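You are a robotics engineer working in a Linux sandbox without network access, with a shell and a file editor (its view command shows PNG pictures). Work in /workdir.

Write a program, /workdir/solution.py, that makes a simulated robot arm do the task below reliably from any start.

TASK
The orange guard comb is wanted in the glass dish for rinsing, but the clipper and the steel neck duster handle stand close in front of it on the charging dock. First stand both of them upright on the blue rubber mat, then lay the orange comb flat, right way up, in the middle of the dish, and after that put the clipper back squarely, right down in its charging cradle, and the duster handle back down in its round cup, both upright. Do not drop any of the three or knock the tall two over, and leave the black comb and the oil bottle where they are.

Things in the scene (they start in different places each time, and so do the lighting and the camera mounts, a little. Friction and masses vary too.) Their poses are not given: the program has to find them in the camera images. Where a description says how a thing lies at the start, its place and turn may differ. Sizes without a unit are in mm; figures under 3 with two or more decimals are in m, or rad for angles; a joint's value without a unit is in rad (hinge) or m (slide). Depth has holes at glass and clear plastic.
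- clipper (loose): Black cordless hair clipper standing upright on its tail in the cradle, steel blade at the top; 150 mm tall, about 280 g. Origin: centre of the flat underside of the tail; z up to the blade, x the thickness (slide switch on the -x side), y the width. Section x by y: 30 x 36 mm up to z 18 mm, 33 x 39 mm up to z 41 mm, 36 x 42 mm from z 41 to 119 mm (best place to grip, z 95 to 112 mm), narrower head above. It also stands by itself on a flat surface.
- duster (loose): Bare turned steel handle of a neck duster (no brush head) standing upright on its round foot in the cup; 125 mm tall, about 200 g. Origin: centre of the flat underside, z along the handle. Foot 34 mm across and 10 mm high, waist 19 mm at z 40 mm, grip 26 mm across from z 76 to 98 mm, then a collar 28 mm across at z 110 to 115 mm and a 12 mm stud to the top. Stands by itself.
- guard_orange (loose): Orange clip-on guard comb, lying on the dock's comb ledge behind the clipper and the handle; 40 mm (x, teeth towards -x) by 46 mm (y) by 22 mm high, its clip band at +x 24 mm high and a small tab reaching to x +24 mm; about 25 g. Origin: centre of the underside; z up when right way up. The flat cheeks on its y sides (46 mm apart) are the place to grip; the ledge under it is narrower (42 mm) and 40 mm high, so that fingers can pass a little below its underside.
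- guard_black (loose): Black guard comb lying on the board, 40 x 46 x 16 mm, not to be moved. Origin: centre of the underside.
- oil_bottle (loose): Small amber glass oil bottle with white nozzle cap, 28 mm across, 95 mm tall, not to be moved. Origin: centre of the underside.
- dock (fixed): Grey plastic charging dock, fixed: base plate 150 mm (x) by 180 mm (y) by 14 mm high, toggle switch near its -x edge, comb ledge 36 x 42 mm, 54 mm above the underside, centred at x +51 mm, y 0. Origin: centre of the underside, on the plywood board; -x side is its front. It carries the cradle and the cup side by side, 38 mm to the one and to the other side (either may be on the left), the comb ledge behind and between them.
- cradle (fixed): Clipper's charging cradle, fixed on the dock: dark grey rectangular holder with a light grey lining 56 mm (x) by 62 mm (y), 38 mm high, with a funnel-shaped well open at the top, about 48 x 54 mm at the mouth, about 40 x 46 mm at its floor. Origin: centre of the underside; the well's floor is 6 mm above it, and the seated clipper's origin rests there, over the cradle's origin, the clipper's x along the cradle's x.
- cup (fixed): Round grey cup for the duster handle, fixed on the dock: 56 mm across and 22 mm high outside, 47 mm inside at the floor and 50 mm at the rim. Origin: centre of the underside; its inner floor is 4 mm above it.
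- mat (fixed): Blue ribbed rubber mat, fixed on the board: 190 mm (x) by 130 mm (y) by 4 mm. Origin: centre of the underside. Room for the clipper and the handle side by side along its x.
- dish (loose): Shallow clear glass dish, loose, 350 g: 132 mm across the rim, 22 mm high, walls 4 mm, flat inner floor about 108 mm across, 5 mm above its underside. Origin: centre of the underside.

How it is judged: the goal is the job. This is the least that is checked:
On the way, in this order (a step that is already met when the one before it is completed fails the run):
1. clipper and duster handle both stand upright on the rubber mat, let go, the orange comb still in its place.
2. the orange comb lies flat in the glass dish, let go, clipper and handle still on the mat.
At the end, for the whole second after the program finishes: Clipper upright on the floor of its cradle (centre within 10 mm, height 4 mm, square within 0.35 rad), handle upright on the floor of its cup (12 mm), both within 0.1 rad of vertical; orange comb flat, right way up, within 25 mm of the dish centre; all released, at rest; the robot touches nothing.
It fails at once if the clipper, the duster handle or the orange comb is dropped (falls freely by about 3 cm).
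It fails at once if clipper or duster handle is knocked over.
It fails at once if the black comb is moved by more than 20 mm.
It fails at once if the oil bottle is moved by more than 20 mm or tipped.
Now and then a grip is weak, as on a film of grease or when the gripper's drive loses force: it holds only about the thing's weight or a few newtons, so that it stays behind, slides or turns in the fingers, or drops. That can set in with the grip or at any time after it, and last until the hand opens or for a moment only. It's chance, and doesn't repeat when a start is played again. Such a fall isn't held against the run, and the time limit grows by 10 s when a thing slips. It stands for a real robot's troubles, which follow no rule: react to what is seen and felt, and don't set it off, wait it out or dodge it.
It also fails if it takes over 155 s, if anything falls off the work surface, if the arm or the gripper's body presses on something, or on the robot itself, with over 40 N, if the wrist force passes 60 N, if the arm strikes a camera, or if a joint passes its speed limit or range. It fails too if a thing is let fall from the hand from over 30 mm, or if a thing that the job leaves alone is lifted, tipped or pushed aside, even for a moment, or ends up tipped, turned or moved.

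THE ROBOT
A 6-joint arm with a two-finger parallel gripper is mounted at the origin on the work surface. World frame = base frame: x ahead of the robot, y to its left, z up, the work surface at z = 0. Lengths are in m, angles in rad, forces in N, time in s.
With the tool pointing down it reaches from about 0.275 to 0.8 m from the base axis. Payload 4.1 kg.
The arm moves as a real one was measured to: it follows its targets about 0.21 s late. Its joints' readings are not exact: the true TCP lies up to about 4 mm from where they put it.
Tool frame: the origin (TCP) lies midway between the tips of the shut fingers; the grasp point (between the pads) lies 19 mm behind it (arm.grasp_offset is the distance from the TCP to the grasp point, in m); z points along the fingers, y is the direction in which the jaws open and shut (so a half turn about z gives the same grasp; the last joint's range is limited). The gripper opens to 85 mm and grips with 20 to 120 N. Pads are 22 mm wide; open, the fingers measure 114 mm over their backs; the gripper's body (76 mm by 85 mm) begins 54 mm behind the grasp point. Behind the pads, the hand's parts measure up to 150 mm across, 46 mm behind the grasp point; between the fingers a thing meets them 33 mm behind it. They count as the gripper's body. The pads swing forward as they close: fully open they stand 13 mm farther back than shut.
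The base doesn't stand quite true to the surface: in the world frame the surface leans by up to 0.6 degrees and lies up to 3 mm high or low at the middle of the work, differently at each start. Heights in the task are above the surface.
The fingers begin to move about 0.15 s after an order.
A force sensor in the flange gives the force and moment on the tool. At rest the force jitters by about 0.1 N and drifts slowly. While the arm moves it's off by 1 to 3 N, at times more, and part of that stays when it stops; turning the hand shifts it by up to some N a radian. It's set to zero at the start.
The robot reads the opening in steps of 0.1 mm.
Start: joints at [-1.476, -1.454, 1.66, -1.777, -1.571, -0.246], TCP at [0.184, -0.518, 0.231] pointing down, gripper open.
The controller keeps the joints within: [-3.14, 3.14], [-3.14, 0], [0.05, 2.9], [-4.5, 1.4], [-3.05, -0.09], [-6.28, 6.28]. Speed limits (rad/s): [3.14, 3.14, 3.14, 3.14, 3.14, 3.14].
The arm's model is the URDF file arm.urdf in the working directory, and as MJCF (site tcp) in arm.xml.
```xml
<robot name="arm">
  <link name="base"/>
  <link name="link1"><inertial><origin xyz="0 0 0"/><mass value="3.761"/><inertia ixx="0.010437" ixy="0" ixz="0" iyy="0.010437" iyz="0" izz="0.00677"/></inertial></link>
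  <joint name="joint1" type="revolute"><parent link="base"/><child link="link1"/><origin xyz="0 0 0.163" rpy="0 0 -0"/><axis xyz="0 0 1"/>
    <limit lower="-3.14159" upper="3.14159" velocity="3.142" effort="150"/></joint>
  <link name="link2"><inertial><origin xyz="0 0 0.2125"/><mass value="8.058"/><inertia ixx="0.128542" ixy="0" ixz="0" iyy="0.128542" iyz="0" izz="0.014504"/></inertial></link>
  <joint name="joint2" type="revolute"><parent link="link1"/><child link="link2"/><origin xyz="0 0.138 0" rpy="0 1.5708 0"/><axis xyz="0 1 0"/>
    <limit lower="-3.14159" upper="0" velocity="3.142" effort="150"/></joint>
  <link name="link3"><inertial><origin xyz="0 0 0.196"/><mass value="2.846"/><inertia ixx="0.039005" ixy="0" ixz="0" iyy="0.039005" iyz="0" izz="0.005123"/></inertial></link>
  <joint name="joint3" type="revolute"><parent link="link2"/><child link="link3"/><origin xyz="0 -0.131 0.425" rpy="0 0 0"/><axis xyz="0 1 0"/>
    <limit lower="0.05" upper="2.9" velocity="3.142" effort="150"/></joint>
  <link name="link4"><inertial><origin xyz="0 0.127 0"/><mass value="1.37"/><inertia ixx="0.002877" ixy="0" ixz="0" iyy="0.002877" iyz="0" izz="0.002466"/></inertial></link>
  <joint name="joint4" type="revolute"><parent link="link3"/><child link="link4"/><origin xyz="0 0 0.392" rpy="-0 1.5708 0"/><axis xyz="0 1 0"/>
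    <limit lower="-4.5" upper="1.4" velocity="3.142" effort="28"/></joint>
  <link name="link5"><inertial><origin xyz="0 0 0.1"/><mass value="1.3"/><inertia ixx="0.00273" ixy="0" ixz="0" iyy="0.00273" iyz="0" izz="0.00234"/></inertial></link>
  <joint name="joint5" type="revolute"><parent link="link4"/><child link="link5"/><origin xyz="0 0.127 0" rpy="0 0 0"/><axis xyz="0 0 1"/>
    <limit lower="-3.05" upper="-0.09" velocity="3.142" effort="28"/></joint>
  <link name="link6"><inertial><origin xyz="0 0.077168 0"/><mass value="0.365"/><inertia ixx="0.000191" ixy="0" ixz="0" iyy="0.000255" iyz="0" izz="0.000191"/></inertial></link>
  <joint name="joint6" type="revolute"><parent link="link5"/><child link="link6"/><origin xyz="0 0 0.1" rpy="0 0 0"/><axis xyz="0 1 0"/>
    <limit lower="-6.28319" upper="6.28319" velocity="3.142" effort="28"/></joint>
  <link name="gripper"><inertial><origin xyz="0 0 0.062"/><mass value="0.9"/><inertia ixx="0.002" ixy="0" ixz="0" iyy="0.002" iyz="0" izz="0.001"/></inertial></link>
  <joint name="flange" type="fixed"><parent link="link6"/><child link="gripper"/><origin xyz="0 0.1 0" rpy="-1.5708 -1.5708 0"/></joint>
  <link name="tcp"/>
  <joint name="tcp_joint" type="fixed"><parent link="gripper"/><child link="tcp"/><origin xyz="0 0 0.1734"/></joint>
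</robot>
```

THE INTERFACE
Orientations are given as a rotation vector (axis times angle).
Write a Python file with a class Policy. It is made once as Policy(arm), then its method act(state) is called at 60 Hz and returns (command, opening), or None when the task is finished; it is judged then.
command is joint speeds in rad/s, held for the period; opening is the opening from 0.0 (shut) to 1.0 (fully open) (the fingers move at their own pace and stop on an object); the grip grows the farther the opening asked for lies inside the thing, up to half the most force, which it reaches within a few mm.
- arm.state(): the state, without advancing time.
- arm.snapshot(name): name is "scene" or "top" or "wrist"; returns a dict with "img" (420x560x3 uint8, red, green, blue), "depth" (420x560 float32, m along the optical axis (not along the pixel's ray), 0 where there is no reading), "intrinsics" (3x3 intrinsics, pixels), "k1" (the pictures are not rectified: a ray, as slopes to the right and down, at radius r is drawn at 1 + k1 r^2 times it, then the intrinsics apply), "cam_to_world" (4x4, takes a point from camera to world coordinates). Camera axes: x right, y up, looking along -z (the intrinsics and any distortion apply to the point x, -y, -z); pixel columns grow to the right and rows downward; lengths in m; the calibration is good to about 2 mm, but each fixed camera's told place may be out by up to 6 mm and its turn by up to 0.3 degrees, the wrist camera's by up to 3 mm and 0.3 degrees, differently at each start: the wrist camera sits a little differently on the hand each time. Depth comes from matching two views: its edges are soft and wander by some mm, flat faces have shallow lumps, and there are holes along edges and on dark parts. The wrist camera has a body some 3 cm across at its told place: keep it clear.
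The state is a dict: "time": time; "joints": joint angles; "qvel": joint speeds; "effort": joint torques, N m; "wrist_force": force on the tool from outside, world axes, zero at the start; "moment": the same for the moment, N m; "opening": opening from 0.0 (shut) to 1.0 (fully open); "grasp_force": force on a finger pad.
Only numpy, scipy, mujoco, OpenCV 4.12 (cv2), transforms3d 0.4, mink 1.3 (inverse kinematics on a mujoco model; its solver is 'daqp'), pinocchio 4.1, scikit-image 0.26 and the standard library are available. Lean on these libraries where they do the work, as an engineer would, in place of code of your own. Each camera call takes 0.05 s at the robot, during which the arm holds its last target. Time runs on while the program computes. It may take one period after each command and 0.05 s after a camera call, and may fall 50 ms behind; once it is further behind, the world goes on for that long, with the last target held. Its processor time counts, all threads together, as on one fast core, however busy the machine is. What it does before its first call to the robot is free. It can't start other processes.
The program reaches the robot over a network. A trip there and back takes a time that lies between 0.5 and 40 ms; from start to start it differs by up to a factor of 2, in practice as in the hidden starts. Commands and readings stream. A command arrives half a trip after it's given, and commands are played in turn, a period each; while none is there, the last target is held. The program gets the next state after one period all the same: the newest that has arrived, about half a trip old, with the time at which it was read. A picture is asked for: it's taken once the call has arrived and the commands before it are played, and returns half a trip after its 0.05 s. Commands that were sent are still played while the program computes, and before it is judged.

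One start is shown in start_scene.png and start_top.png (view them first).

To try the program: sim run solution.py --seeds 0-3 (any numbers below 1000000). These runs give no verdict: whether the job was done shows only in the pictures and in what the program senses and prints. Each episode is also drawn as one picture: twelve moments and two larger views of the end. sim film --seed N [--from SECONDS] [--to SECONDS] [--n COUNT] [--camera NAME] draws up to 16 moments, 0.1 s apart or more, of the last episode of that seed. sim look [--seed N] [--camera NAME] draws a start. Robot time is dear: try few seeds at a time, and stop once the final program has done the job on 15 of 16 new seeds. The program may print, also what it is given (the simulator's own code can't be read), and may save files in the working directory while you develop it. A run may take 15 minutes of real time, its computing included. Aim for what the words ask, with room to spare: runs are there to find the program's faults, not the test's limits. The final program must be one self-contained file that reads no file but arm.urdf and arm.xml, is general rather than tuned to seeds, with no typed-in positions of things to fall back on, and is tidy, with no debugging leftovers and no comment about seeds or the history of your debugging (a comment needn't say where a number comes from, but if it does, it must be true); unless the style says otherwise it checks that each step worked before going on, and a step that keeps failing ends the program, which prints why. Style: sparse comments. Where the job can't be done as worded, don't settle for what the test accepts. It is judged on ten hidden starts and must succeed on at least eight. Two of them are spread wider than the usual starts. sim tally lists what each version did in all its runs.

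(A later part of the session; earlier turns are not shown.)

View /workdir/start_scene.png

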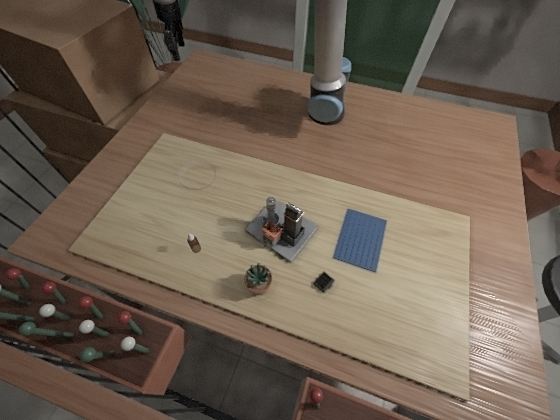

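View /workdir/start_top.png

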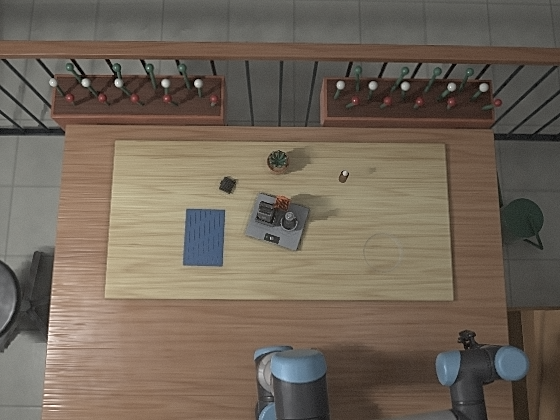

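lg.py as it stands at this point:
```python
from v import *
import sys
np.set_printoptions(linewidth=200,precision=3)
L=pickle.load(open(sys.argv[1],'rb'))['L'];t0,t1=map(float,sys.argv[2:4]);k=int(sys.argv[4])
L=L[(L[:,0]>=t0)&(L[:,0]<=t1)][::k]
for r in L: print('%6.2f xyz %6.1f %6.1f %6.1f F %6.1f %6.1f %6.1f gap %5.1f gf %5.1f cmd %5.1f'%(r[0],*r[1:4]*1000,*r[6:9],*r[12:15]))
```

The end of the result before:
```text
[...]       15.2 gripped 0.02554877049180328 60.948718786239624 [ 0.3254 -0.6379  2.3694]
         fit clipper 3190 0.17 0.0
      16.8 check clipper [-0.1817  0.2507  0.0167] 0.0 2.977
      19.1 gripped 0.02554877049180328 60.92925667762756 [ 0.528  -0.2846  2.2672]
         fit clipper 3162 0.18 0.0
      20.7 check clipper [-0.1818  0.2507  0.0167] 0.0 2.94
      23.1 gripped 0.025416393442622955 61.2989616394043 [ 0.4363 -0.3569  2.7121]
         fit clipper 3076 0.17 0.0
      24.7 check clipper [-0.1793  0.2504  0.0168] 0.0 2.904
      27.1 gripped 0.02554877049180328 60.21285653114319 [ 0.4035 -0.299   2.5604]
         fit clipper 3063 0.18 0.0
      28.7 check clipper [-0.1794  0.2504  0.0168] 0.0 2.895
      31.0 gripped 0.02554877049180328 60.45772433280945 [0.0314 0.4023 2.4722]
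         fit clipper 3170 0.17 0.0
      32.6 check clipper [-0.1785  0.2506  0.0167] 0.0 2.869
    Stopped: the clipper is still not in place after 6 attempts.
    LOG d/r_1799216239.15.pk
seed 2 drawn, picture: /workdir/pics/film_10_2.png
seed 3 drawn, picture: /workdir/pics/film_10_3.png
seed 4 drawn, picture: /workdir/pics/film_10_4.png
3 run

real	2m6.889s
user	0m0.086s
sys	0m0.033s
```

```bash
cd /workdir; python lg.py d/r_1799216242.05.pk 10.2 12.2 5; sim film --seed 2 --from 10.6 --to 11.8 --n 4 --camera wrist
```

```text
 10.21 xyz  616.1  -86.6  158.4 F   -3.3    2.3    0.2 gap  63.9 gf   0.0 cmd  64.0
 10.29 xyz  616.1  -86.6  155.1 F   -2.5    1.9   -0.4 gap  63.9 gf   0.0 cmd  64.0
 10.38 xyz  616.1  -86.6  154.5 F   -3.7    2.4    0.2 gap  63.9 gf   0.0 cmd  64.0
 10.46 xyz  616.1  -86.6  154.5 F   -3.0    2.5    0.1 gap  63.9 gf   0.0 cmd  64.0
 10.54 xyz  616.1  -86.6  154.5 F   -3.0    2.7   -0.3 gap  63.9 gf   0.0 cmd  64.0
 10.62 xyz  616.1  -86.6  154.5 F   -2.7    2.7    0.1 gap  63.9 gf   0.0 cmd  62.0
 10.71 xyz  616.1  -86.6  154.5 F   -2.3    3.0    0.1 gap  63.9 gf   0.0 cmd  57.0
 10.79 xyz  616.1  -86.6  154.5 F   -2.8    2.6    0.2 gap  62.7 gf   0.0 cmd  52.0
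 10.88 xyz  616.1  -86.6  154.5 F   -3.0    2.4    0.1 gap  57.8 gf   0.0 cmd  47.0
 10.96 xyz  616.1  -86.6  154.5 F   -2.6    2.3   -0.0 gap  52.8 gf   0.0 cmd  42.0
 11.04 xyz  616.1  -86.6  154.5 F   -2.7    2.9    0.3 gap  47.8 gf   0.0 cmd  37.0
 11.12 xyz  616.1  -86.6  154.5 F   -2.6    2.4    0.3 gap  42.8 gf   0.0 cmd  32.0
 11.21 xyz  616.1  -86.6  154.5 F   -2.6    2.2    0.3 gap  37.9 gf   0.0 cmd   0.0
 11.29 xyz  616.1  -86.6  154.5 F   -2.0    2.6    0.9 gap  32.8 gf   0.6 cmd   0.0
 11.38 xyz  616.1  -86.6  154.5 F   -2.2    1.6    1.3 gap  25.4 gf  61.3 cmd   0.0
 11.46 xyz  616.1  -86.6  154.5 F   -2.2    2.4    2.4 gap  25.4 gf  61.3 cmd   0.0
 11.54 xyz  616.1  -86.6  154.5 F   -2.1    2.4    2.6 gap  25.4 gf  61.3 cmd   0.0
 11.62 xyz  616.1  -86.6  154.5 F   -1.6    2.5    2.4 gap  25.4 gf  61.3 cmd  29.6
 11.71 xyz  616.1  -86.6  154.5 F   -2.0    2.2    2.6 gap  25.4 gf  61.3 cmd  33.7
 11.79 xyz  616.1  -86.6  154.5 F   -2.8    2.8    0.5 gap  28.9 gf   0.0 cmd  37.9
 11.88 xyz  616.1  -86.6  154.5 F   -2.6    2.7    0.4 gap  33.1 gf   0.0 cmd  42.1
 11.96 xyz  616.1  -86.6  154.5 F   -2.9    2.7    0.4 gap  37.2 gf   0.0 cmd  45.4
 12.04 xyz  616.1  -86.6  154.5 F   -2.9    2.3    0.3 gap  41.4 gf   0.0 cmd  45.4
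 12.12 xyz  616.1  -86.6  154.5 F   -2.7    2.5    0.5 gap  45.1 gf   0.0 cmd  45.4
picture: /workdir/pics/part_0_2.png
```

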